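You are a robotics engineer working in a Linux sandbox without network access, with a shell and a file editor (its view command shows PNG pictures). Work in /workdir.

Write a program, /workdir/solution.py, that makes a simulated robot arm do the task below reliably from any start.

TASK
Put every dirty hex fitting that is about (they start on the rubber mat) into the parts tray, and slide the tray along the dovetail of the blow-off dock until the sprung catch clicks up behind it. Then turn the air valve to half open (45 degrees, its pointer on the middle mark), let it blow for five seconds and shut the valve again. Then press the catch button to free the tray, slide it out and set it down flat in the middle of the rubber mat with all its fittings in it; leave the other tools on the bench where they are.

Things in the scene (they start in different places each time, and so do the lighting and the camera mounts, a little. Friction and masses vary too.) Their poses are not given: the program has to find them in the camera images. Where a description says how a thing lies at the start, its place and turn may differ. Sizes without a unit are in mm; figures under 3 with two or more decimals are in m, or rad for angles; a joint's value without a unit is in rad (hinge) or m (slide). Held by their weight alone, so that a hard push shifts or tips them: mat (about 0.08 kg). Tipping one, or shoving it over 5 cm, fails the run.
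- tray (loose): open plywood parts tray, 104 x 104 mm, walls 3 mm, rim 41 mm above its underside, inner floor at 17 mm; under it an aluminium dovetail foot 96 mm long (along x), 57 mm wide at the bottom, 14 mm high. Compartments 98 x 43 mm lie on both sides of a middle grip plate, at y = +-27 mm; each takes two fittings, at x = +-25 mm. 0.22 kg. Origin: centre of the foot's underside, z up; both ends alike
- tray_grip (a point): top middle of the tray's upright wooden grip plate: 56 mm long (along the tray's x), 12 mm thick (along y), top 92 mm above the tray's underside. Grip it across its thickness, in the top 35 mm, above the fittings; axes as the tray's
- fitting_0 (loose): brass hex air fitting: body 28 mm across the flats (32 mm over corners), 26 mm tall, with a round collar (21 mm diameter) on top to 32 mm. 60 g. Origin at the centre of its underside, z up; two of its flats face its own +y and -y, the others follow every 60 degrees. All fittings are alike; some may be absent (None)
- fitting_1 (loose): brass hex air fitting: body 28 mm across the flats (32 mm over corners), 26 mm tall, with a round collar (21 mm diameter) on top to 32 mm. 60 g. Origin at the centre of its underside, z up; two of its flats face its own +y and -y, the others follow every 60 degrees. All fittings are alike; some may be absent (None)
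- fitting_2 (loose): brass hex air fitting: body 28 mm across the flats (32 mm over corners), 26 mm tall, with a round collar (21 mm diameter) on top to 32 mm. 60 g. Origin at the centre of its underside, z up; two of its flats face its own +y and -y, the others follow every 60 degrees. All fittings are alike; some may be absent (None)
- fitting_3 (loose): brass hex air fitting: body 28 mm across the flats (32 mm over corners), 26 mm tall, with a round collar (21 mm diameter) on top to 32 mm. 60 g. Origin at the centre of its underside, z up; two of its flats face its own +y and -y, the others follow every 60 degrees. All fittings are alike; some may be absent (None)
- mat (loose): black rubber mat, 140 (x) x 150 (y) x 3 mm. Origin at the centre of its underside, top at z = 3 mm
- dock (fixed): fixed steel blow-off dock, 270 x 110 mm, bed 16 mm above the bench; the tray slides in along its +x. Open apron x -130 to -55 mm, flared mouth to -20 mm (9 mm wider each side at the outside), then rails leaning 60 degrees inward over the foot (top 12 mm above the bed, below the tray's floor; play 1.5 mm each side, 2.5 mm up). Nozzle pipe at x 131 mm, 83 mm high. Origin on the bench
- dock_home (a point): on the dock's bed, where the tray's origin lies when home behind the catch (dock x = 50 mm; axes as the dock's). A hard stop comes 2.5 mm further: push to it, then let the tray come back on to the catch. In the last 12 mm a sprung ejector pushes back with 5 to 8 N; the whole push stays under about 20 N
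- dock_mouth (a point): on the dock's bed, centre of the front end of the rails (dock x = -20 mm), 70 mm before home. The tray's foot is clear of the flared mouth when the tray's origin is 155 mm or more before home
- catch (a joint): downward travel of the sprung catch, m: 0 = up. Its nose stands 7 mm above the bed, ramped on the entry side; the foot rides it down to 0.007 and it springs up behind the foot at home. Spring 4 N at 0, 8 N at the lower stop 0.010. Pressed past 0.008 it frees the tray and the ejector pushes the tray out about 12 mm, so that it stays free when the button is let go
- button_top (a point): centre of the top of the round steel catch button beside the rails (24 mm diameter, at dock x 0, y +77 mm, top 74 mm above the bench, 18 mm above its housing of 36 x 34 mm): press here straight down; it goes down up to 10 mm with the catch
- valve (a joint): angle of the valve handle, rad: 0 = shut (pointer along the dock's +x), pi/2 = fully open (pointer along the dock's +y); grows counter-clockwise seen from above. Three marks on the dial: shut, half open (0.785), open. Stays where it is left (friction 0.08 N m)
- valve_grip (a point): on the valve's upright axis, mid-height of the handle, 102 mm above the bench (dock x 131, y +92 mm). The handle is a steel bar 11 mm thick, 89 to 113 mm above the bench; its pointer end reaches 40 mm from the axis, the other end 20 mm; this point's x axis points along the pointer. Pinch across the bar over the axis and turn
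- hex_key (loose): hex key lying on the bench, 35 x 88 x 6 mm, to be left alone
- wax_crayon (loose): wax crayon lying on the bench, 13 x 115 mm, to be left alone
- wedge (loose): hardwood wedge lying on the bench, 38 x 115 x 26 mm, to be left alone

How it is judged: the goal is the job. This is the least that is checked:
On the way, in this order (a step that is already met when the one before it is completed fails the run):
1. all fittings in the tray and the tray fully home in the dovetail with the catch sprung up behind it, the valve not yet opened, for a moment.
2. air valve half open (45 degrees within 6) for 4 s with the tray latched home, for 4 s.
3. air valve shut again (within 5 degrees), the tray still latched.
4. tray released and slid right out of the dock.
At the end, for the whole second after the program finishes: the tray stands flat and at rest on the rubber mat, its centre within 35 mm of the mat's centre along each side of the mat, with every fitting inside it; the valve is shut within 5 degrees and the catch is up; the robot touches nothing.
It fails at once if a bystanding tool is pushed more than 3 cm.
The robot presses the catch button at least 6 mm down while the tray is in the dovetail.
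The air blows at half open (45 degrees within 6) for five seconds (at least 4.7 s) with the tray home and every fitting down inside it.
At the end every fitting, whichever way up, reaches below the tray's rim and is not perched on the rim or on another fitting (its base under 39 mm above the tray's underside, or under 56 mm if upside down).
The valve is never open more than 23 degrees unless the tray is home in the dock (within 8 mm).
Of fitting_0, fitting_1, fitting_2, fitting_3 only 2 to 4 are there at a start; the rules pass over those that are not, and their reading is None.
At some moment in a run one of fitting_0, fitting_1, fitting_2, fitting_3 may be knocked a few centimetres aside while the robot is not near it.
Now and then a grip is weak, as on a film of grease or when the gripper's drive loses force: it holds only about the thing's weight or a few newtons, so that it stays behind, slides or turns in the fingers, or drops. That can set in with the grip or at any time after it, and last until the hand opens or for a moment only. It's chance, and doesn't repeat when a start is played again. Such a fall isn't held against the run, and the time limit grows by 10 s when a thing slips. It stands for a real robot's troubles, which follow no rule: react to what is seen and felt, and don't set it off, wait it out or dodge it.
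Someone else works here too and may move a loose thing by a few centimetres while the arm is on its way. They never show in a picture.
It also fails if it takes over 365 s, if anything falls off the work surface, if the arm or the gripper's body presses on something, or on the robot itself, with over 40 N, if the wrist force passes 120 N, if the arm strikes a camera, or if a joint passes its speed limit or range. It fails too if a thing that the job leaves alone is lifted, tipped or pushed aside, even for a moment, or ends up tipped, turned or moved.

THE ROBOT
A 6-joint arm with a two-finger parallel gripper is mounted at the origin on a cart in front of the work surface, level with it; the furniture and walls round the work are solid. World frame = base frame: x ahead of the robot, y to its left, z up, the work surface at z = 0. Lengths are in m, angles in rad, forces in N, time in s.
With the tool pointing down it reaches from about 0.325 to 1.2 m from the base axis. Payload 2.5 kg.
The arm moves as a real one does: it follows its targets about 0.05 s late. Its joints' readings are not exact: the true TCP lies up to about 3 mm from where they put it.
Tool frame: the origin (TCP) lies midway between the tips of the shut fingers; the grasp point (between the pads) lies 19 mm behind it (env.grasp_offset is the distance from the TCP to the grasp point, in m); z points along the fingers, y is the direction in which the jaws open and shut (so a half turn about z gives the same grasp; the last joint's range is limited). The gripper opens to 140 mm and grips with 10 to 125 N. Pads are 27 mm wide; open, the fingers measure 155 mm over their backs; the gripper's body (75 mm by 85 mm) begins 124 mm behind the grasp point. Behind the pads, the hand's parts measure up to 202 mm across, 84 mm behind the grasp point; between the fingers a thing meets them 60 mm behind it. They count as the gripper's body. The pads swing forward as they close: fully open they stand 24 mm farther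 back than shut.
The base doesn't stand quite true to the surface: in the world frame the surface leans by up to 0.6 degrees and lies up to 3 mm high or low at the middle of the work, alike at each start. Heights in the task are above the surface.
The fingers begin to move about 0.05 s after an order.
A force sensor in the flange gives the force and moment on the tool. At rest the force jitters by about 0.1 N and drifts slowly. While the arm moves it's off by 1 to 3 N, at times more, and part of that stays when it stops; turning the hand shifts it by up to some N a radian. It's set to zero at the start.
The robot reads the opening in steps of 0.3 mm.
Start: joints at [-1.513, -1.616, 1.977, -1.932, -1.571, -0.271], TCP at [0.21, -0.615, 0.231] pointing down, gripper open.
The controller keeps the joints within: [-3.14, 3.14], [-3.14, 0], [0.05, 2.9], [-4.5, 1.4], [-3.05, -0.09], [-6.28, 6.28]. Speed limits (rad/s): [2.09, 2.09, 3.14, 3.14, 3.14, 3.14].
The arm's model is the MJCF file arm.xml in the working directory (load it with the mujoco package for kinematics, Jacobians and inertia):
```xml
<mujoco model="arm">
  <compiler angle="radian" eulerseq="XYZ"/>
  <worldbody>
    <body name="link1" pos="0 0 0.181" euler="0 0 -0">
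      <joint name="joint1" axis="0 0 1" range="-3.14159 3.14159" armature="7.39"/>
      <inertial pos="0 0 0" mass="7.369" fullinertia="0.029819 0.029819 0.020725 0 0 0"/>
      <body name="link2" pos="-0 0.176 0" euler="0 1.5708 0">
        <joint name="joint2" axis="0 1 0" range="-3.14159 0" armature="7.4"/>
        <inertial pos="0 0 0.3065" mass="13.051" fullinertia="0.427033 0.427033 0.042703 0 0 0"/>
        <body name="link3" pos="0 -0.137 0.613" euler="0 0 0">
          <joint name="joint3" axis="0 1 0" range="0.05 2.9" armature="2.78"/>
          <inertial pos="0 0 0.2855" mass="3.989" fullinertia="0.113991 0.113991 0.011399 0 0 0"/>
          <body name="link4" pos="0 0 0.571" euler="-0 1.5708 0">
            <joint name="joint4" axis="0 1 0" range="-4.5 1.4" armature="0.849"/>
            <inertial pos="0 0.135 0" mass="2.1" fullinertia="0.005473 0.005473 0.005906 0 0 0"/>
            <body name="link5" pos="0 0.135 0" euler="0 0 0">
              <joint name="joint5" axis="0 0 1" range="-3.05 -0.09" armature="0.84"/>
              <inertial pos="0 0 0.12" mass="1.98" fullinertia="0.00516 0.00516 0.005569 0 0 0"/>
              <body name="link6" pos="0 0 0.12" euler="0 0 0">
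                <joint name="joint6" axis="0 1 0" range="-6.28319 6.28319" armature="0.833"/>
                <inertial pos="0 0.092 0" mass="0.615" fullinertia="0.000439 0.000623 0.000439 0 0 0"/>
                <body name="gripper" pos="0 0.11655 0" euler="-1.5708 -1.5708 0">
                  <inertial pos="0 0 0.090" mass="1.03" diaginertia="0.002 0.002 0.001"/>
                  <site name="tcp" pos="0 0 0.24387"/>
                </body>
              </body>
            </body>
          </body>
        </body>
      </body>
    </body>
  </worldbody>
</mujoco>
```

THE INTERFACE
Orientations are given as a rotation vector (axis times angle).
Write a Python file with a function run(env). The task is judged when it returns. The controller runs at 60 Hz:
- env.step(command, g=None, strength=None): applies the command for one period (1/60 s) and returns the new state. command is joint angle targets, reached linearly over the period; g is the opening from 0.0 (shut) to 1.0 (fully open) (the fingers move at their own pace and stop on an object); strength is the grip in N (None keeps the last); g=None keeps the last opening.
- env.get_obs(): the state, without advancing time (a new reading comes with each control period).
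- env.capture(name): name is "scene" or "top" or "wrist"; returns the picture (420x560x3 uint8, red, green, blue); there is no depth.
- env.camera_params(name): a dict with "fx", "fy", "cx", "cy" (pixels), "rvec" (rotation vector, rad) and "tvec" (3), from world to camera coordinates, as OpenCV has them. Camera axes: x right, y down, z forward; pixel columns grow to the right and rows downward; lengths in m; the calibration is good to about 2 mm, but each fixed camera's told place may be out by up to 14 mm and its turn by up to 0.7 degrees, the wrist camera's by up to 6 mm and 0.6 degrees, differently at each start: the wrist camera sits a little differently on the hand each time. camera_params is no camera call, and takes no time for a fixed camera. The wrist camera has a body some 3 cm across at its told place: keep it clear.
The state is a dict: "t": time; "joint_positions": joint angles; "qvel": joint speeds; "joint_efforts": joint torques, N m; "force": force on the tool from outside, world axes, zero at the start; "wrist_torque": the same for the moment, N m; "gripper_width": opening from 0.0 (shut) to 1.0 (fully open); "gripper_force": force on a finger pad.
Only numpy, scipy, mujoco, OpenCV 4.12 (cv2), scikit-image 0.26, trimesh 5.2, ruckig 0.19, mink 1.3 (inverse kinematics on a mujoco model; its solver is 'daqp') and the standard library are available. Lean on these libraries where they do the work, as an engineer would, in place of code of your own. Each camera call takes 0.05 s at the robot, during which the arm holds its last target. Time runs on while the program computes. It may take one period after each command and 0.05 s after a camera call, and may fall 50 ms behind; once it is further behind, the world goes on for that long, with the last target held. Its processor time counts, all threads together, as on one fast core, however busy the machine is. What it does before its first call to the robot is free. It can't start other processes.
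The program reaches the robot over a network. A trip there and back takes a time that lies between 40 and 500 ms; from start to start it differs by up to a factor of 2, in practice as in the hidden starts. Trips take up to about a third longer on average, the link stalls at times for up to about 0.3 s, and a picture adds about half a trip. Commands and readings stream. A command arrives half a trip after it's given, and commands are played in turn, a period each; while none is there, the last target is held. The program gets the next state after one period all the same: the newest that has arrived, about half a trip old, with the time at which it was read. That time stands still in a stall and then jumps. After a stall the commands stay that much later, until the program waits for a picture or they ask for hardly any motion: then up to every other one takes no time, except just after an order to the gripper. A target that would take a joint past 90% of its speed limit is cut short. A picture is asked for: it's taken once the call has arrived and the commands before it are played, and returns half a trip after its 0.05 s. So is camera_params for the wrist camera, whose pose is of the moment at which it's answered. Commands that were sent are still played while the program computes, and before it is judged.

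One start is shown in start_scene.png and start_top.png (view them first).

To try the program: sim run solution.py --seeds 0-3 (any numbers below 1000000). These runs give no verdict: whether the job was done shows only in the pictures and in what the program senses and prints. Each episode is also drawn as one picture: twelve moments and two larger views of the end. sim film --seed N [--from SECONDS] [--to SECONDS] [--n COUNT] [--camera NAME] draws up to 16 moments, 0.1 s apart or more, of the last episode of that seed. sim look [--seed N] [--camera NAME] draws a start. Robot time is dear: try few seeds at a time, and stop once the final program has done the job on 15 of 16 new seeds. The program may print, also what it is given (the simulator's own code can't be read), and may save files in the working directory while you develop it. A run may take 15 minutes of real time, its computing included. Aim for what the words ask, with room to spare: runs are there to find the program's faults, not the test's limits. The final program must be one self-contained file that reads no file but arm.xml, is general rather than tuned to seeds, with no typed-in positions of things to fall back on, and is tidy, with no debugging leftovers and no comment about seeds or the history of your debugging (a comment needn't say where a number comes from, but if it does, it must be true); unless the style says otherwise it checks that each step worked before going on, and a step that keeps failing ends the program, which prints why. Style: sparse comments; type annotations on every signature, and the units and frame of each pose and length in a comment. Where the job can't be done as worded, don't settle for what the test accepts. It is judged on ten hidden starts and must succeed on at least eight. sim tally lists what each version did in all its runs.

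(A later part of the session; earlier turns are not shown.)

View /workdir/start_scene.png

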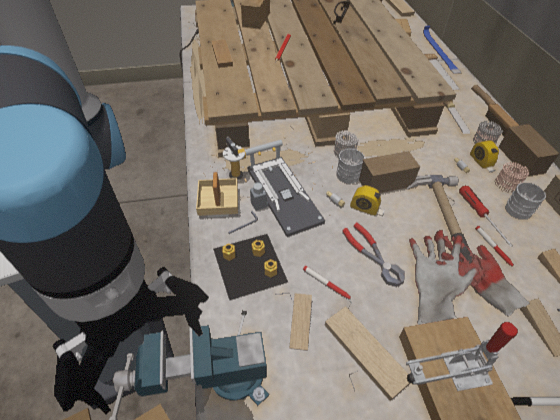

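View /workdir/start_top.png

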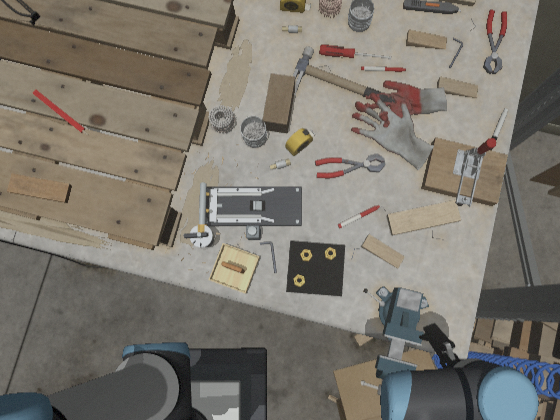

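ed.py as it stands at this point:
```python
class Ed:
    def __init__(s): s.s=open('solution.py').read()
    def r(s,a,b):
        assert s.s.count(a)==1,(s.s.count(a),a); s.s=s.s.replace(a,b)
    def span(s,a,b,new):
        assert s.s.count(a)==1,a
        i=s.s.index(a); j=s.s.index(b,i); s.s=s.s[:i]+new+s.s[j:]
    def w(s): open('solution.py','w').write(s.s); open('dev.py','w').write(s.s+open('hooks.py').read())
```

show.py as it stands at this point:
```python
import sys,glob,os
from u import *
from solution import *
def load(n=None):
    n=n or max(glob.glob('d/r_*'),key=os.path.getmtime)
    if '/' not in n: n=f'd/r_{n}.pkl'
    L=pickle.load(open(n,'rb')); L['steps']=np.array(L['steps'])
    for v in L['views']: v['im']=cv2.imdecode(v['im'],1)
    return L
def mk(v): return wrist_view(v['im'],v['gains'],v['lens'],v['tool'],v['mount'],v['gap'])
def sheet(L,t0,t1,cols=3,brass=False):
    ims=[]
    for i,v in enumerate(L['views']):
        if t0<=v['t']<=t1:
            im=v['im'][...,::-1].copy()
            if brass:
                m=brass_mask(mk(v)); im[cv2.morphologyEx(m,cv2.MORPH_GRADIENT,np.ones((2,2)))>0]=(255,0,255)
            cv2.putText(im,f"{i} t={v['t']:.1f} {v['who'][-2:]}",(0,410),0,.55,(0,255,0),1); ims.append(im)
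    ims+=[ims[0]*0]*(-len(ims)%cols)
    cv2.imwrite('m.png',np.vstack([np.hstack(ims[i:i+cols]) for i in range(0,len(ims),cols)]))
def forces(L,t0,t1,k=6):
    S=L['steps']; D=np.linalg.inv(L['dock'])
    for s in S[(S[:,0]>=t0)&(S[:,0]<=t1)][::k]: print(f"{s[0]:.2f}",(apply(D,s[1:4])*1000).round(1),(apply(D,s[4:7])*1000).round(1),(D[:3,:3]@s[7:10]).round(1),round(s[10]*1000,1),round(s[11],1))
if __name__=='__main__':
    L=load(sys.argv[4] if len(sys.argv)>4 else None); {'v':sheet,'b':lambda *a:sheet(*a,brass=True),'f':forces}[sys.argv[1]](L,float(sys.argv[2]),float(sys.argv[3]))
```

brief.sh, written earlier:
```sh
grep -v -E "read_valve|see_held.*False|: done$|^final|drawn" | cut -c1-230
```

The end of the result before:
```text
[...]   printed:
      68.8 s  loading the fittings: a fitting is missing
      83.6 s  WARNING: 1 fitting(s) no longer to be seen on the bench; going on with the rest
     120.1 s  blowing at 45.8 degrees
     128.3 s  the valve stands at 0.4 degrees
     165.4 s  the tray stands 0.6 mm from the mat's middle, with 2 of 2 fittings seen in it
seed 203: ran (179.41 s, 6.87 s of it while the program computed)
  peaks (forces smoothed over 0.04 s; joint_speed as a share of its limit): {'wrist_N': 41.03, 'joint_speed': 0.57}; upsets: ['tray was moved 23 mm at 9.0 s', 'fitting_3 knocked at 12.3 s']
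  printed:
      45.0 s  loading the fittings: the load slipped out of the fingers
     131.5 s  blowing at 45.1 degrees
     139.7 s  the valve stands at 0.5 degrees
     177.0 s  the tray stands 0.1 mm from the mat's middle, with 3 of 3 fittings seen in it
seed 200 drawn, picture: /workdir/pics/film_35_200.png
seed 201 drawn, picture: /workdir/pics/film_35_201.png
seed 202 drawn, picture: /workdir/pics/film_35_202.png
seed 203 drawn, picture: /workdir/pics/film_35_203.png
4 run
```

```bash
cd /workdir; sim film --seed 202 --from 33.5 --to 34.6 --n 12 --camera scene
```

View /workdir/pics/film_35_202.png

```text
picture: /workdir/pics/part_3_202.png
```

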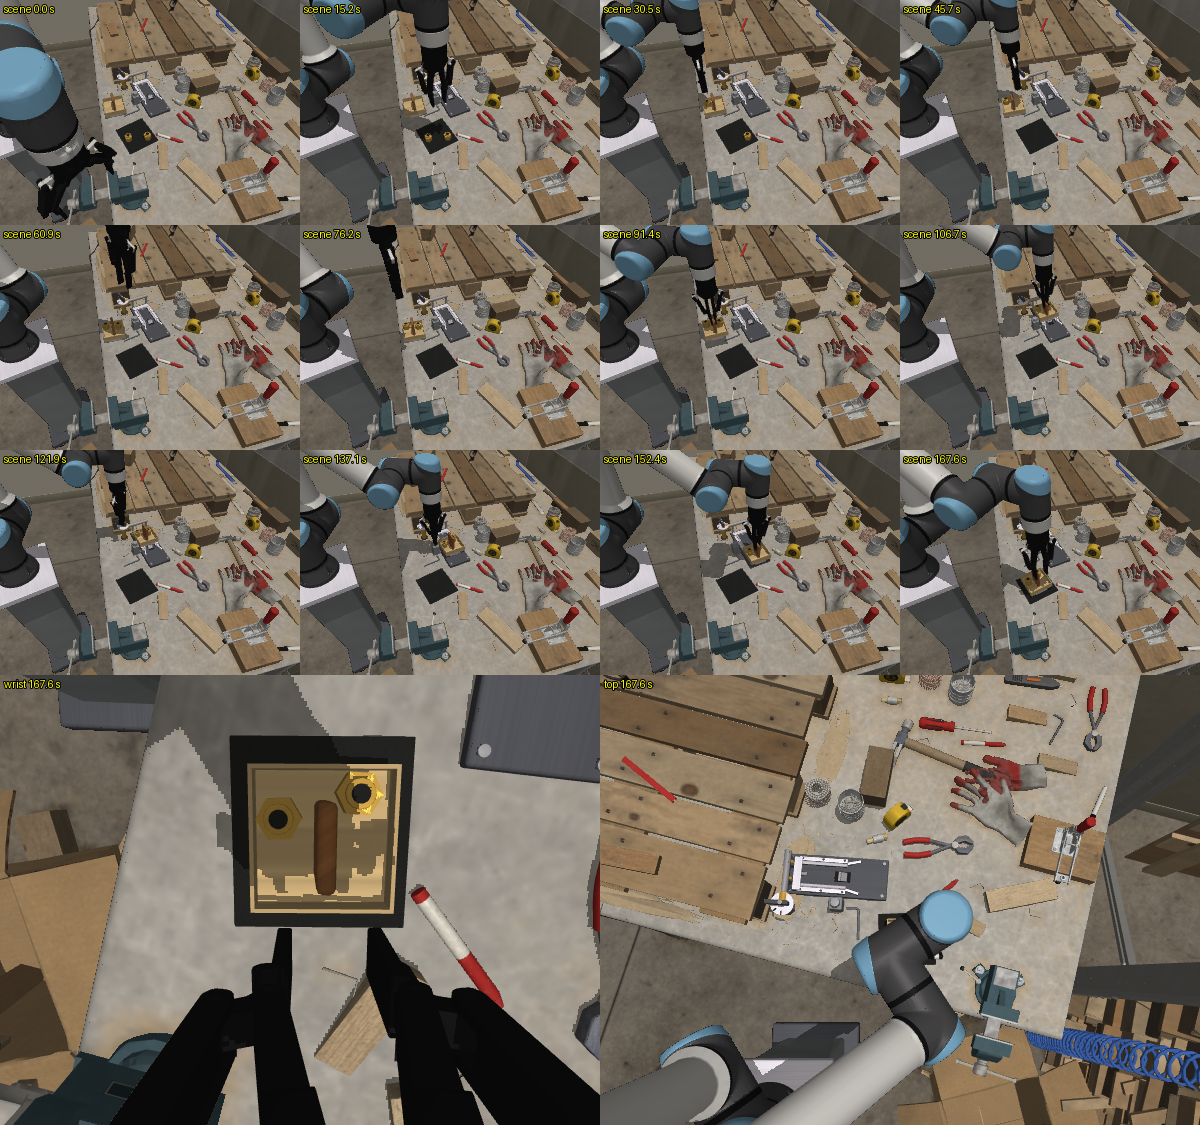

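```bash
cd /workdir; python - <<'E'
from ed import Ed
e=Ed()
e.r('''        in_tray = sum(f.upright and self.is_inside(f) for f in self.fittings)
        seen = self.spot(self.inspect_mat())
        self.count = max(self.count, in_tray + sum(f.upright and not self.is_inside(f) for f in seen))
        self.note_fittings(seen)
''','''        seen = self.spot(self.inspect_mat())
        self.count = max(self.count, sum(f.upright for f in self.fittings), sum(f.upright for f in seen))
        self.note_fittings([f for f in seen if distance(f.pose, self.tray) > 0.085])
''')
e.r("        self.fruitless_searches = 0\n","        self.fruitless_searches = 0\n        self.lost = 0\n")
e.r("                self.count, self.fruitless_searches = len(inside), 0","                self.lost += self.count - len(inside)\n                self.count, self.fruitless_searches = len(inside), 0")
e.r('''f"with {sum(map(self.is_inside, self.fittings))} of {self.count} fittings seen in it")''','''f"with {sum(map(self.is_inside, self.fittings))} of {self.count + self.lost} fittings in it")''')
e.w()
E
awk 'length>120' solution.py; sim run solution.py --seeds 300-307 | grep -v -E ": done$|are in the tray"
```

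```text
seed 300: ran (192.64 s, 8.65 s of it while the program computed)
  peaks (forces smoothed over 0.04 s; joint_speed as a share of its limit): {'wrist_N': 21.58, 'joint_speed': 0.6}; upsets: ['tray was moved 15 mm at 9.3 s']
  printed:
     141.2 s  blowing at 45.6 degrees
     149.9 s  the valve stands at 0.4 degrees
     189.9 s  the tray stands 0.1 mm from the mat's middle, with 4 of 4 fittings in it
seed 301: ran (147.2 s, 5.17 s of it while the program computed)
  peaks (forces smoothed over 0.04 s; joint_speed as a share of its limit): {'wrist_N': 58.3, 'joint_speed': 0.57}; upsets: ['tray was moved 23 mm at 8.9 s']
  printed:
      97.5 s  blowing at 45.1 degrees
     106.2 s  the valve stands at 0.3 degrees
     144.7 s  the tray stands 0.6 mm from the mat's middle, with 2 of 2 fittings in it
seed 302: ran (201.43 s, 9.03 s of it while the program computed)
  peaks (forces smoothed over 0.04 s; joint_speed as a share of its limit): {'wrist_N': 22.66, 'joint_speed': 0.59}; upsets: ['tray was moved 35 mm at 9.2 s']
  printed:
     142.1 s  blowing at 45.2 degrees
     150.6 s  the valve stands at 0.5 degrees
     198.8 s  the tray stands 0.2 mm from the mat's middle, with 4 of 4 fittings in it
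seed 303: ran (189.01 s, 7.11 s of it while the program computed)
  peaks (forces smoothed over 0.04 s; joint_speed as a share of its limit): {'wrist_N': 34.17, 'joint_speed': 0.57}; upsets: ['fitting_3 knocked at 55.4 s']
  printed:
      84.9 s  latching the tray: the load slipped out of the fingers
     104.1 s  latching the tray: the tray is not level for the rails
     110.7 s  latching the tray: the tray is not level for the rails
     139.9 s  blowing at 45.4 degrees
     148.3 s  the valve stands at 0.4 degrees
     186.6 s  the tray stands 0.3 mm from the mat's middle, with 3 of 3 fittings in it
seed 304: ran (195.82 s, 9.05 s of it while the program computed)
  peaks (forces smoothed over 0.04 s; joint_speed as a share of its limit): {'wrist_N': 38.0, 'joint_speed': 0.6}
  printed:
     144.4 s  blowing at 45.1 degrees
     153.3 s  the valve stands at 0.3 degrees
     193.3 s  the tray stands 0.4 mm from the mat's middle, with 4 of 4 fittings in it
seed 305: ran (200.65 s, 8.12 s of it while the program computed)
  peaks (forces smoothed over 0.04 s; joint_speed as a share of its limit): {'wrist_N': 26.24, 'joint_speed': 0.61}; upsets: ['tray was moved 32 mm at 4.7 s', 'fitting_1 knocked at 15.2 s']
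  printed:
     146.7 s  blowing at 44.9 degrees
     155.3 s  the valve stands at 0.5 degrees
     198.0 s  the tray stands 0.4 mm from the mat's middle, with 4 of 4 fittings in it
seed 306: ran (195.67 s, 7.92 s of it while the program computed)
  peaks (forces smoothed over 0.04 s; joint_speed as a share of its limit): {'wrist_N': 20.7, 'joint_speed': 0.58}; upsets: ['tray was moved 31 mm at 4.5 s']
  printed:
      44.8 s  loading the fittings: the load slipped out of the fingers
     134.0 s  blowing at 45.5 degrees
     142.4 s  the valve stands at 0.6 degrees
     169.0 s  setting the tray on the mat: the tray shifted in the fingers
     193.1 s  the tray stands 0.6 mm from the mat's middle, with 3 of 3 fittings in it
seed 307: ran (166.68 s, 6.97 s of it while the program computed)
  peaks (forces smoothed over 0.04 s; joint_speed as a share of its limit): {'wrist_N': 58.95, 'joint_speed': 0.62}
  printed:
     116.5 s  blowing at 45.3 degrees
     124.9 s  the valve stands at 0.4 degrees
     164.2 s  the tray stands 0.4 mm from the mat's middle, with 3 of 3 fittings in it
seed 300 drawn, picture: /workdir/pics/film_43_300.png
seed 301 drawn, picture: /workdir/pics/film_43_301.png
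seed 302 drawn, picture: /workdir/pics/film_43_302.png
seed 303 drawn, picture: /workdir/pics/film_43_303.png
seed 304 drawn, picture: /workdir/pics/film_43_304.png
seed 305 drawn, picture: /workdir/pics/film_43_305.png
seed 306 drawn, picture: /workdir/pics/film_43_306.png
seed 307 drawn, picture: /workdir/pics/film_43_307.png
8 run
```

```bash
cd /workdir; sim run dev.py --seeds 307 | grep -E "peaks|feel|pkl|seed"; python - <<'E'
from show import *
L=load();S=L['steps']
f=np.linalg.norm(S[:,7:10],axis=1)
for name,a,b in L['ev']:
    if name in('pick','place','carry_tray','slide_tray','feel','turn_valve','press_button'):
        k=(S[:,0]>=a)&(S[:,0]<=b+.5)
        if f[k].max()>18: print(name,round(a,1),round(b,1),f[k].max().round(1))
t=S[f.argmax(),0]; forces(L,t-1.2,t+.6,6)
E
```

```text
seed 307: ran (166.82 s, 6.62 s of it while the program computed)
  peaks (forces smoothed over 0.04 s; joint_speed as a share of its limit): {'wrist_N': 34.27, 'joint_speed': 0.62}
          [88.9] feel True [-110.     0.1   75.5] yaw -0.33 lean 0.02
          [101.7] feel True [54.4 -0.3 77. ] yaw -0.38 lean 0.18
          [134.5] feel True [-0.2 76.9 64. ] yaw -0.00 lean 0.03
          [159.2] feel True [-164.7  237.1   64.7] yaw -1.31 lean 0.08
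    d/r_232394994.pkl
seed 307 drawn, picture: /workdir/pics/film_44_307.png
feel 97.5 101.7 27.3
feel 130.7 134.5 22.9
press_button 126.4 136.0 22.9
feel 157.2 159.2 34.4
carry_tray 151.5 159.2 34.4
158.03 [-163.9  237.1   64.5] [-164.4  237.1   65. ] [-2.4  6.  11. ] 10.4 46.8
158.16 [-163.9  237.1   64.4] [-164.3  237.2   64.9] [-2.4  6.  10.8] 10.4 46.8
158.26 [-163.9  237.1   64.2] [-164.4  237.1   64.9] [-2.2  6.1 10.8] 10.4 46.8
158.36 [-163.9  237.1   64.1] [-164.4  237.2   64.9] [-2.2  6.4 11.2] 10.4 46.9
158.45 [-163.9  237.1   63.9] [-164.4  237.1   64.9] [-2.3  6.4 12. ] 10.4 46.9
158.54 [-163.9  237.1   63.8] [-164.4  237.1   64.9] [-2.3  6.6 13.1] 10.4 47.1
158.64 [-163.9  237.1   63.6] [-164.5  237.1   64.8] [-2.5  6.9 14. ] 10.4 47.1
158.73 [-163.9  237.1   63.5] [-164.6  237.1   64.8] [-1.9  7.6 16. ] 10.4 47.4
158.83 [-163.9  237.1   63.4] [-164.7  237.1   64.7] [-1.1  8.9 19.4] 10.4 47.8
158.97 [-164.1  237.1   63.7] [-164.8  237.1   64.7] [ 1.  10.2 23.6] 10.4 48.2
159.07 [-164.4  237.1   64.3] [-164.8  237.    64.6] [ 3.3 11.4 28.3] 10.4 48.7
159.16 [-164.7  237.1   64.7] [-164.9  237.1   64.6] [ 4.7 12.8 31.2] 10.4 49.2
159.21 [-164.7  237.1   64.7] [-164.9  237.1   64.6] [ 4.7 13.1 31.4] 10.4 49.2
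159.30 [-164.7  237.1   64.7] [-164.9  237.1   64.6] [ 4.2 12.2 28.3] 10.4 49.0
159.44 [-164.7  237.1   64.7] [-164.8  237.2   64.8] [-1.6  5.3  8.8] 10.4 46.7
```

```bash
cd /workdir; sim run solution.py --seeds 308-315 | grep -v -E ": done$|are in the tray|drawn"; python - <<'E'
import cv2,glob,numpy as np
ims=[]
for s in range(300,316):
    f=[p for p in glob.glob(f'pics/film_*_{s}.png') if 'film_44_' not in p][0]; im=cv2.imread(f)
    a=np.hstack([im[40:200,60:220][...],]); a=cv2.resize(im[90:180,85:185],(250,225),interpolation=cv2.INTER_CUBIC); b=im[700:980,170:470]; b=cv2.resize(b,(240,225))
    c=np.hstack([a,b]); cv2.putText(c,str(s),(3,18),0,.6,(0,255,255),2); ims.append(c)
cv2.imwrite('m.png',np.vstack([np.hstack(ims[i:i+4]) for i in range(0,16,4)]))
E
```

View /workdir/m.png

```text
seed 308: ran (199.72 s, 8.18 s of it while the program computed)
  peaks (forces smoothed over 0.04 s; joint_speed as a share of its limit): {'wrist_N': 29.09, 'joint_speed': 0.57}; upsets: ['tray was moved 21 mm at 5.2 s', 'fitting_2 knocked at 41.0 s']
  printed:
      43.3 s  loading the fittings: the fitting no longer lies as it did
     146.8 s  blowing at 45.5 degrees
     155.6 s  the valve stands at 0.6 degrees
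     197.0 s  the tray stands 0.6 mm from the mat's middle, with 3 of 3 fittings in it
seed 309: ran (191.67 s, 8.27 s of it while the program computed)
  peaks (forces smoothed over 0.04 s; joint_speed as a share of its limit): {'wrist_N': 20.44, 'joint_speed': 0.64}; upsets: ['fitting_0 knocked at 33.4 s']
  printed:
     131.8 s  blowing at 45.3 degrees
     140.1 s  the valve stands at 0.4 degrees
     163.4 s  setting the tray on the mat: the load slipped out of the fingers
     189.3 s  the tray stands 0.1 mm from the mat's middle, with 4 of 4 fittings in it
seed 310: ran (198.77 s, 7.92 s of it while the program computed)
  peaks (forces smoothed over 0.04 s; joint_speed as a share of its limit): {'wrist_N': 87.11, 'joint_speed': 0.6}
  printed:
     145.1 s  blowing at 45.5 degrees
     153.7 s  the valve stands at 0.4 degrees
     195.9 s  the tray stands 0.9 mm from the mat's middle, with 4 of 4 fittings in it
seed 311: ran (164.22 s, 5.2 s of it while the program computed)
  peaks (forces smoothed over 0.04 s; joint_speed as a share of its limit): {'wrist_N': 26.65, 'joint_speed': 0.57}; upsets: ['fitting_1 knocked at 29.3 s']
  printed:
      99.9 s  blowing at 45.7 degrees
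     108.5 s  the valve stands at 0.1 degrees
     133.9 s  setting the tray on the mat: the load slipped out of the fingers
     161.6 s  the tray stands 0.7 mm from the mat's middle, with 2 of 2 fittings in it
seed 312: ran (166.59 s, 5.5 s of it while the program computed)
  peaks (forces smoothed over 0.04 s; joint_speed as a share of its limit): {'wrist_N': 25.47, 'joint_speed': 0.58}; upsets: ['tray was moved 31 mm at 8.9 s', 'fitting_2 knocked at 17.3 s']
  printed:
      68.0 s  latching the tray: the load slipped out of the fingers
      75.5 s  latching the tray: the load slipped out of the fingers
     114.9 s  blowing at 45.1 degrees
     123.4 s  the valve stands at 0.1 degrees
     164.0 s  the tray stands 0.6 mm from the mat's middle, with 2 of 2 fittings in it
seed 313: ran (147.0 s, 5.1 s of it while the program computed)
  peaks (forces smoothed over 0.04 s; joint_speed as a share of its limit): {'wrist_N': 23.49, 'joint_speed': 0.59}; upsets: ['tray was moved 16 mm at 4.5 s', 'fitting_2 knocked at 57.6 s']
  printed:
      96.8 s  blowing at 46.1 degrees
     105.2 s  the valve stands at 0.6 degrees
     144.6 s  the tray stands 0.7 mm from the mat's middle, with 2 of 2 fittings in it
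seed 314: ran (151.56 s, 5.58 s of it while the program computed)
  peaks (forces smoothed over 0.04 s; joint_speed as a share of its limit): {'wrist_N': 26.37, 'joint_speed': 0.67}; upsets: ['tray was moved 18 mm at 8.6 s', 'fitting_3 knocked at 30.4 s']
  printed:
      92.5 s  blowing at 45.9 degrees
     100.8 s  the valve stands at 0.6 degrees
     124.3 s  setting the tray on the mat: the load slipped out of the fingers
     149.2 s  the tray stands 0.4 mm from the mat's middle, with 2 of 2 fittings in it
seed 315: ran (181.86 s, 7.61 s of it while the program computed)
  peaks (forces smoothed over 0.04 s; joint_speed as a share of its limit): {'wrist_N': 40.07, 'joint_speed': 0.59}; upsets: ['fitting_2 knocked at 48.6 s']
  printed:
     133.6 s  blowing at 44.9 degrees
     141.9 s  the valve stands at 0.4 degrees
     179.5 s  the tray stands 0.6 mm from the mat's middle, with 4 of 4 fittings in it
8 run
```

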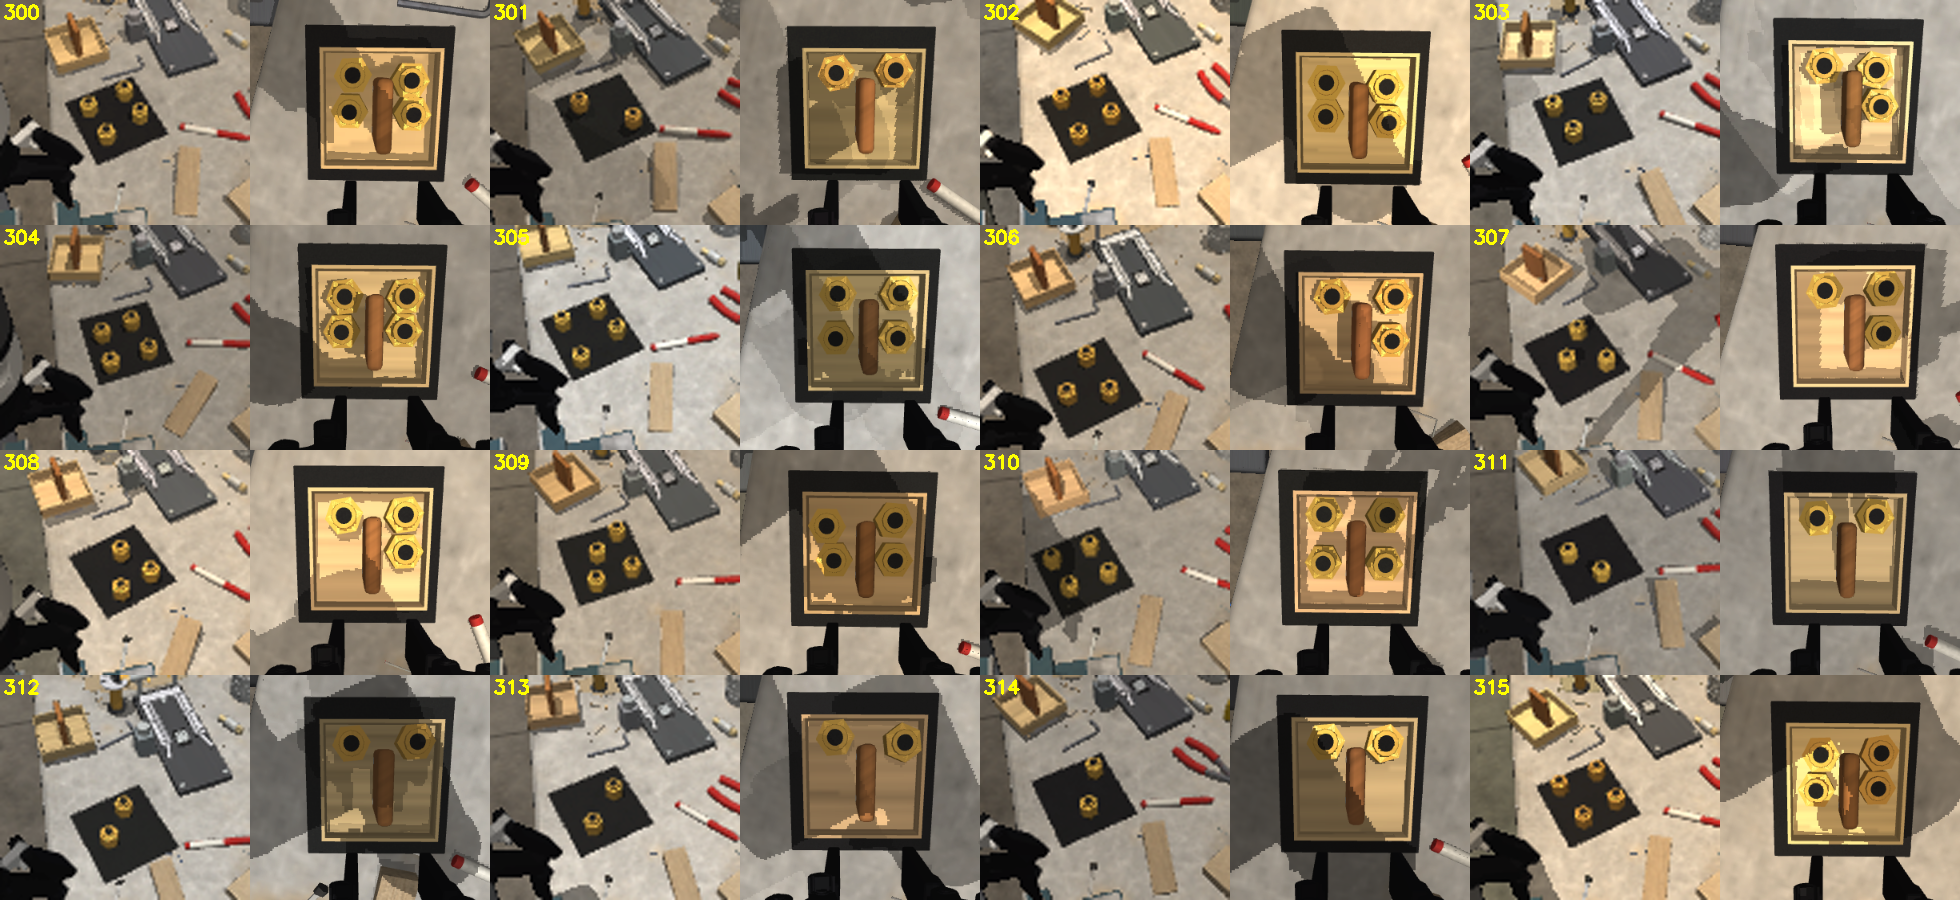

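```bash
cd /workdir; python - <<'E'
import ast,re
from show import *
L=load('232394994'); e=[x for x in L['ev'] if x[0]=='turn_valve']; print('hold between turns (obs time):',e[1][1]-e[0][2])
s=open('solution.py').read(); t=ast.parse(s)
for n in ast.walk(t):
    if isinstance(n,ast.FunctionDef):
        if n.returns is None or any(a.annotation is None and a.arg!='self' for a in n.args.args): print('unannotated',n.name)
        if len(re.findall(r'\b'+n.name+r'\b',s))<2 and n.name!='run': print('unused',n.name)
    if isinstance(n,(ast.Import,ast.ImportFrom)):
        for a in n.names:
            if len(re.findall(r'\b'+(a.asname or a.name)+r'\b',s))<2: print('unused import',a.name)
print(len(s.splitlines()),'lines', re.findall(r'seed|debug|open\(|pickle',s))
E
sim tally solution.py | tail -25; rm -rf d dev.py devf.py ed.py fault_*.py hooks.py probe*.py rec.py show.py t[0-9]*.py u.py brief.sh m.png m2.png __pycache__; ls
```

```text
hold between turns (obs time): 4.7083999999999975
1234 lines []
versions 1-7: 8 runs
version 8, dev.py: 4 runs, on seeds 4-7; peak wrist force 52 N, highest fall 0 mm, largest shift of a thing to be left alone 11 mm
version 9, devf.py: 2 runs, on seeds 10-11; peak wrist force 25 N, highest fall 79 mm, largest shift of a thing to be left alone 39 mm
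version 10, devf.py: 2 runs, on seeds 11-12; peak wrist force 21 N, highest fall 26 mm, largest shift of a thing to be left alone 0 mm
version 11, dev.py: 1 runs, on seeds 5; peak wrist force 32 N, highest fall 0 mm, largest shift of a thing to be left alone 0 mm
version 12, devf.py: 1 runs, on seeds 13; peak wrist force 28 N, highest fall 27 mm, largest shift of a thing to be left alone 15 mm
version 13, devf.py: 1 runs, on seeds 15; peak wrist force 43 N, highest fall 22 mm, largest shift of a thing to be left alone 44 mm
version 14, solution.py: 8 runs, on seeds 100-107; peak wrist force 42 N, highest fall 0 mm, largest shift of a thing to be left alone 1 mm
version 15, devf.py: 1 runs, on seeds 104; peak wrist force 6 N, highest fall 0 mm, largest shift of a thing to be left alone 0 mm
version 16, devf.py: 1 runs, on seeds 105; peak wrist force 6 N, highest fall 0 mm, largest shift of a thing to be left alone 0 mm
version 17, solution.py: 6 runs, on seeds 104-105,200-203; peak wrist force 41 N, highest fall 2 mm, largest shift of a thing to be left alone 0 mm
version 18, solution.py as it stands: 16 runs, on seeds 300-315; peak wrist force 87 N, highest fall 2 mm, largest shift of a thing to be left alone 71 mm
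version 19, dev.py: 1 runs, on seeds 307; peak wrist force 34 N, highest fall 0 mm, largest shift of a thing to be left alone 0 mm
arm.xml
pics
solution.py
start_scene.png
start_top.png
```

```bash
cd /workdir; sim tally | tail -8 | cut -c1-200; python - <<'E'
import cv2,glob,numpy as np
ims=[]
for s in range(300,316):
    f=[p for p in glob.glob(f'pics/film_*_{s}.png') if 'film_44_' not in p][0]; im=cv2.imread(f)
    z=lambda x,y:cv2.resize(im[y+95:y+190,x+110:x+205],(240,240),interpolation=cv2.INTER_CUBIC)
    c=np.hstack([z(0,0),z(900,450)]); cv2.putText(c,str(s),(3,18),0,.6,(0,255,255),2); ims.append(c)
cv2.imwrite('pics/m.png',np.vstack([np.hstack(ims[i:i+4]) for i in range(0,16,4)]))
E
```

View /workdir/pics/m.png

```text
version 12, devf.py: 1 runs, on seeds 13; peak wrist force 28 N, highest fall 27 mm, largest shift of a thing to be left alone 15 mm
version 13, devf.py: 1 runs, on seeds 15; peak wrist force 43 N, highest fall 22 mm, largest shift of a thing to be left alone 44 mm
version 14, solution.py: 8 runs, on seeds 100-107; peak wrist force 42 N, highest fall 0 mm, largest shift of a thing to be left alone 1 mm
version 15, devf.py: 1 runs, on seeds 104; peak wrist force 6 N, highest fall 0 mm, largest shift of a thing to be left alone 0 mm
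version 16, devf.py: 1 runs, on seeds 105; peak wrist force 6 N, highest fall 0 mm, largest shift of a thing to be left alone 0 mm
version 17, solution.py: 6 runs, on seeds 104-105,200-203; peak wrist force 41 N, highest fall 2 mm, largest shift of a thing to be left alone 0 mm
version 18, solution.py as it stands: 16 runs, on seeds 300-315; peak wrist force 87 N, highest fall 2 mm, largest shift of a thing to be left alone 71 mm
version 19, dev.py: 1 runs, on seeds 307; peak wrist force 34 N, highest fall 0 mm, largest shift of a thing to be left alone 0 mm
```

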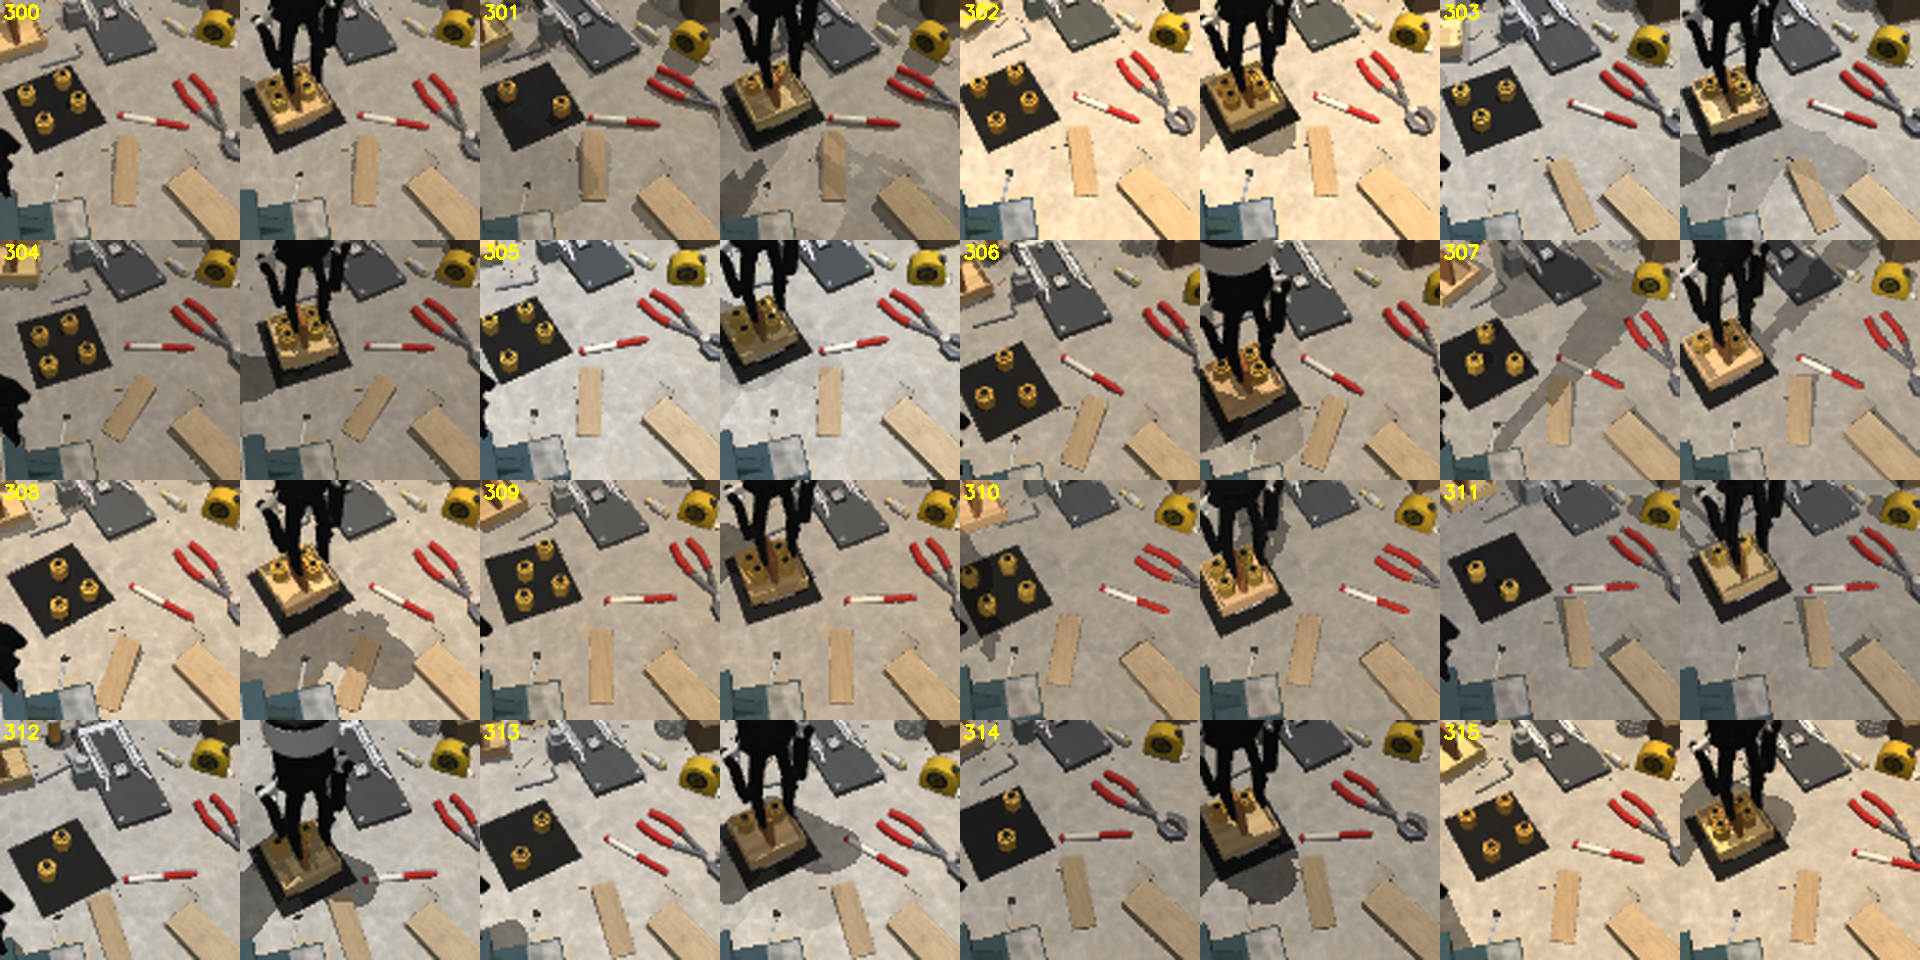

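```bash
cd /workdir && sim film --seed 315 --from 48.4 --to 50 --n 16 --camera scene; sim film --seed 315 --from 48.4 --to 50 --n 16 --camera top; sim tally | tail -8
```

```text
picture: /workdir/pics/part_4_315.png
picture: /workdir/pics/part_5_315.png
version 12, devf.py: 1 runs, on seeds 13; peak wrist force 28 N, highest fall 27 mm, largest shift of a thing to be left alone 15 mm
version 13, devf.py: 1 runs, on seeds 15; peak wrist force 43 N, highest fall 22 mm, largest shift of a thing to be left alone 44 mm
version 14, solution.py: 8 runs, on seeds 100-107; peak wrist force 42 N, highest fall 0 mm, largest shift of a thing to be left alone 1 mm
version 15, devf.py: 1 runs, on seeds 104; peak wrist force 6 N, highest fall 0 mm, largest shift of a thing to be left alone 0 mm
version 16, devf.py: 1 runs, on seeds 105; peak wrist force 6 N, highest fall 0 mm, largest shift of a thing to be left alone 0 mm
version 17, solution.py: 6 runs, on seeds 104-105,200-203; peak wrist force 41 N, highest fall 2 mm, largest shift of a thing to be left alone 0 mm
version 18, solution.py as it stands: 16 runs, on seeds 300-315; peak wrist force 87 N, highest fall 2 mm, largest shift of a thing to be left alone 71 mm
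version 19, dev.py: 1 runs, on seeds 307; peak wrist force 34 N, highest fall 0 mm, largest shift of a thing to be left alone 0 mm
```

View /workdir/pics/part_4_315.png

View /workdir/pics/part_5_315.png

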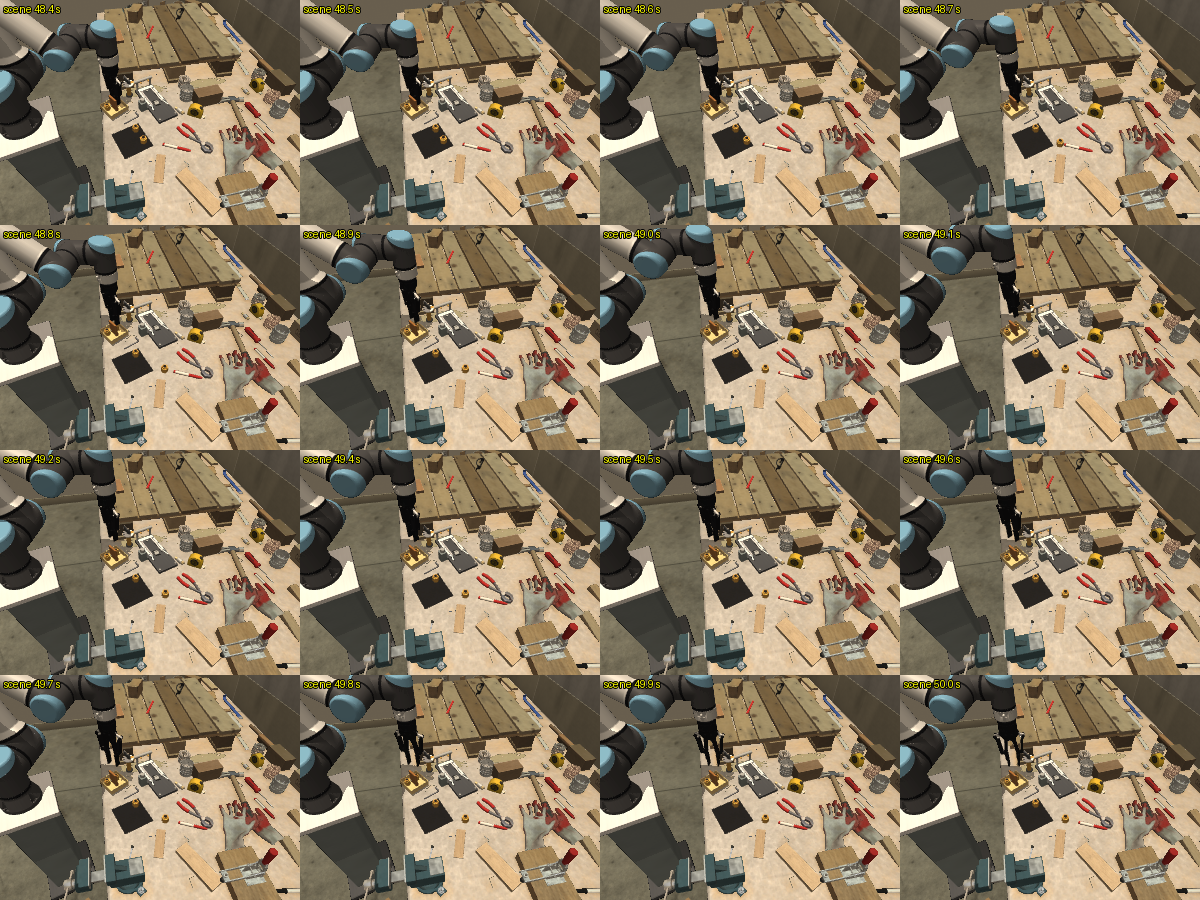

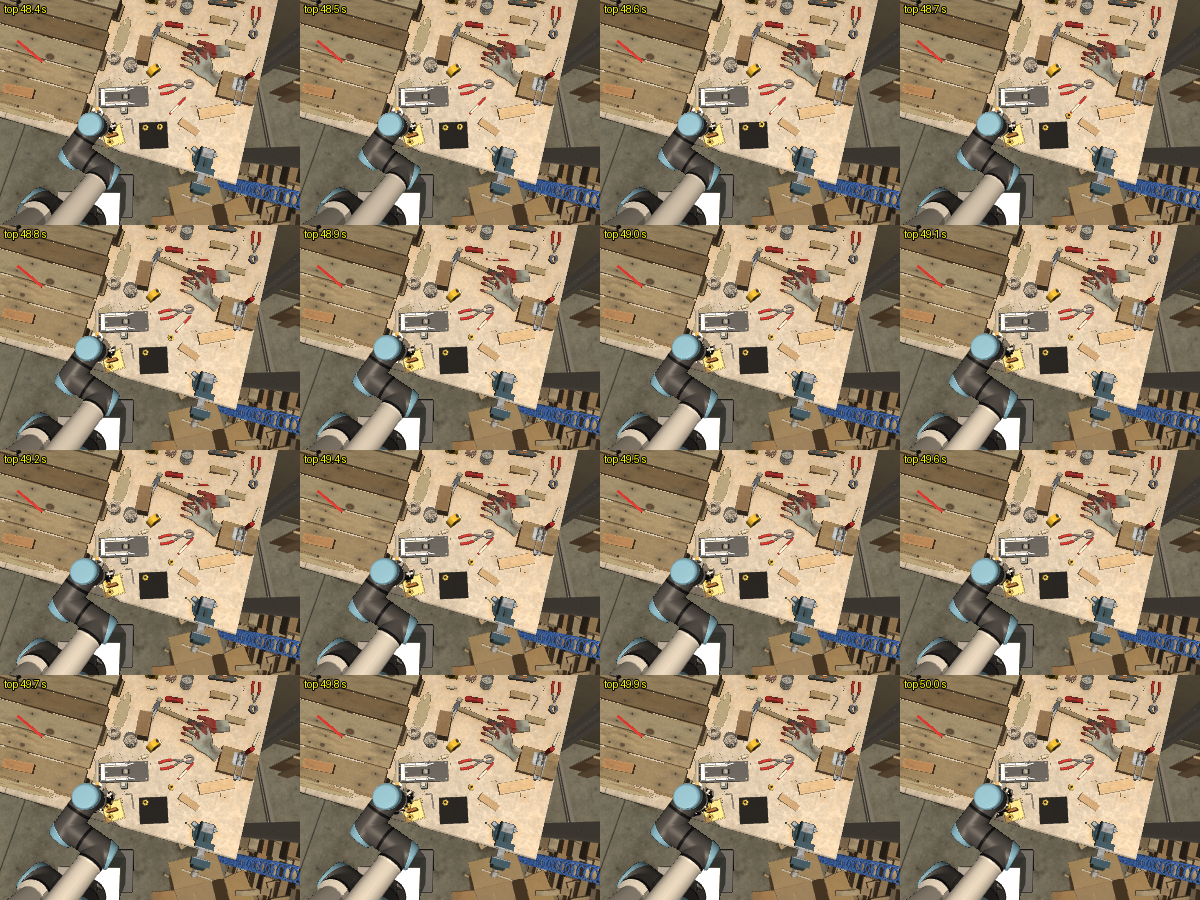

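```bash
cd /workdir && sim film --seed 315 --from 51 --to 400 --n 4 --camera top; sim film --seed 300 --from 0 --to 400 --n 2 --camera top; python3 -c "
import cv2,glob
for f in sorted(glob.glob('pics/part_*_300.png')+glob.glob('pics/part_*_315.png')): print(f,cv2.imread(f).shape)"
```

```text
picture: /workdir/pics/part_6_315.png
picture: /workdir/pics/part_7_300.png
pics/part_4_315.png (900, 1200, 3)
pics/part_5_315.png (900, 1200, 3)
pics/part_6_315.png (900, 1200, 3)
pics/part_7_300.png (450, 1200, 3)
```

View /workdir/pics/part_6_315.png

View /workdir/pics/part_7_300.png

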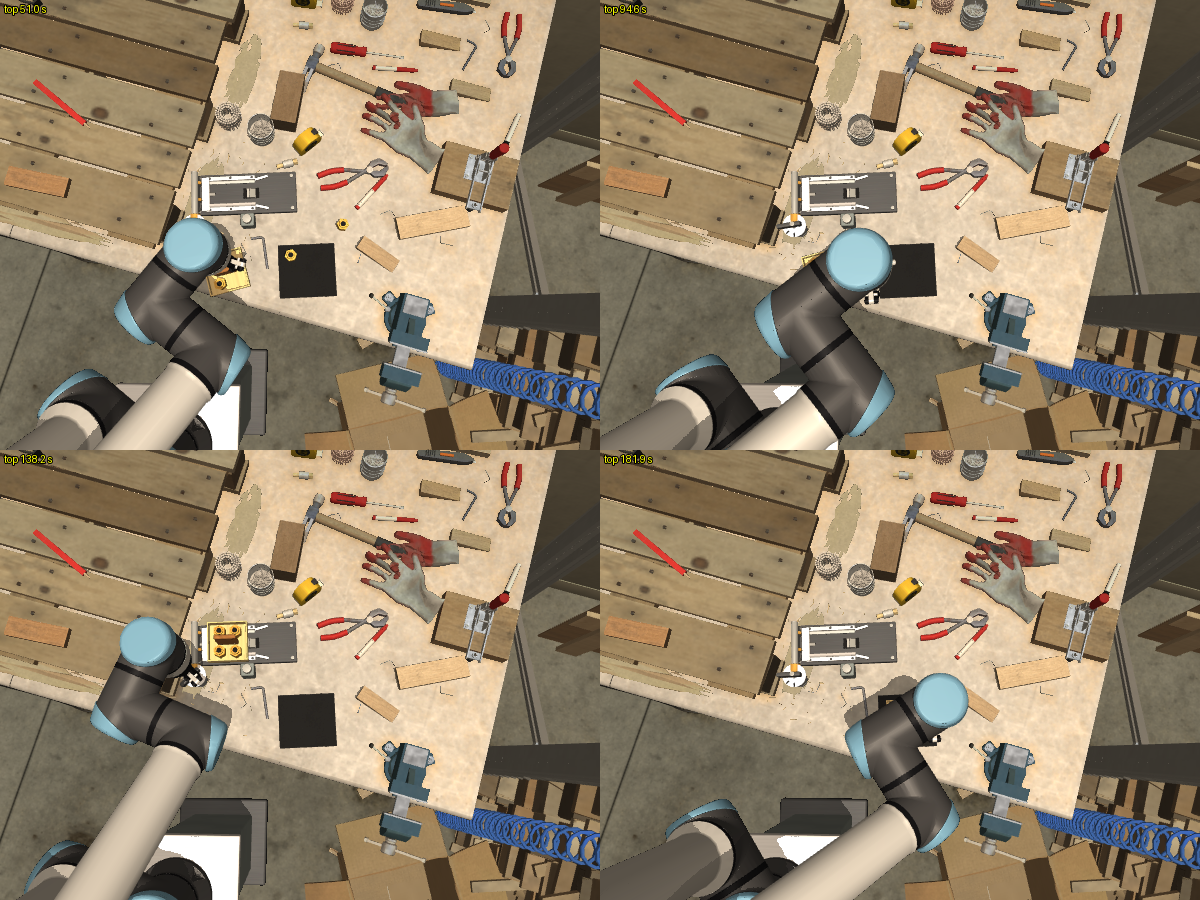

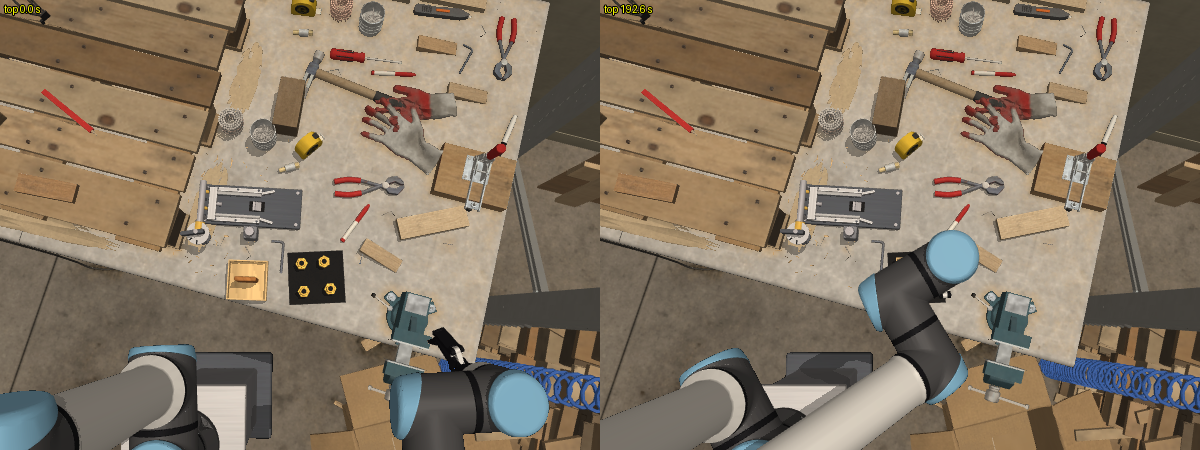

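```bash
cd /workdir && for s in $(seq 300 315); do sim film --seed $s --from 0 --to 400 --n 2 --camera top | sed 's/picture: //'; done > /tmp/l.txt; python3 -c "
import cv2,numpy as np
T=[]
for s,f in zip(range(300,316),open('/tmp/l.txt').read().split()):
    i=cv2.imread(f); a=i[170:310,210:410]; b=i[170:310,810:1010]
    t=np.hstack([a,b,cv2.addWeighted(a,.5,b,.5,0)]).copy(); cv2.putText(t,str(s),(2,14),0,.5,(0,255,255),2); T.append(t)
cv2.imwrite('pics/m.png',np.vstack([np.hstack(T[k:k+2]) for k in range(0,16,2)]))"
```

View /workdir/pics/m.png

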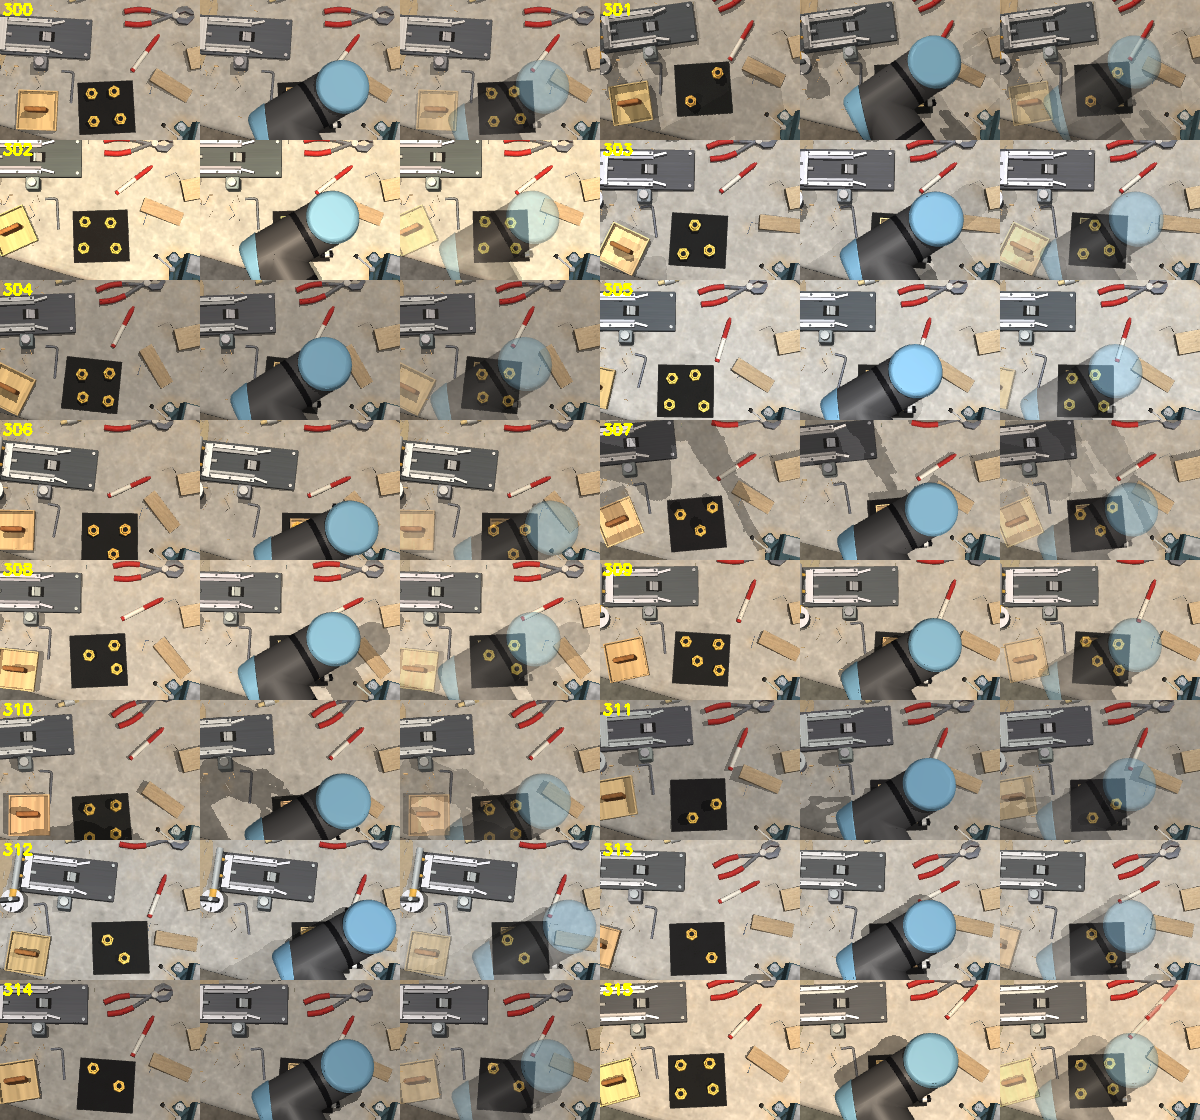

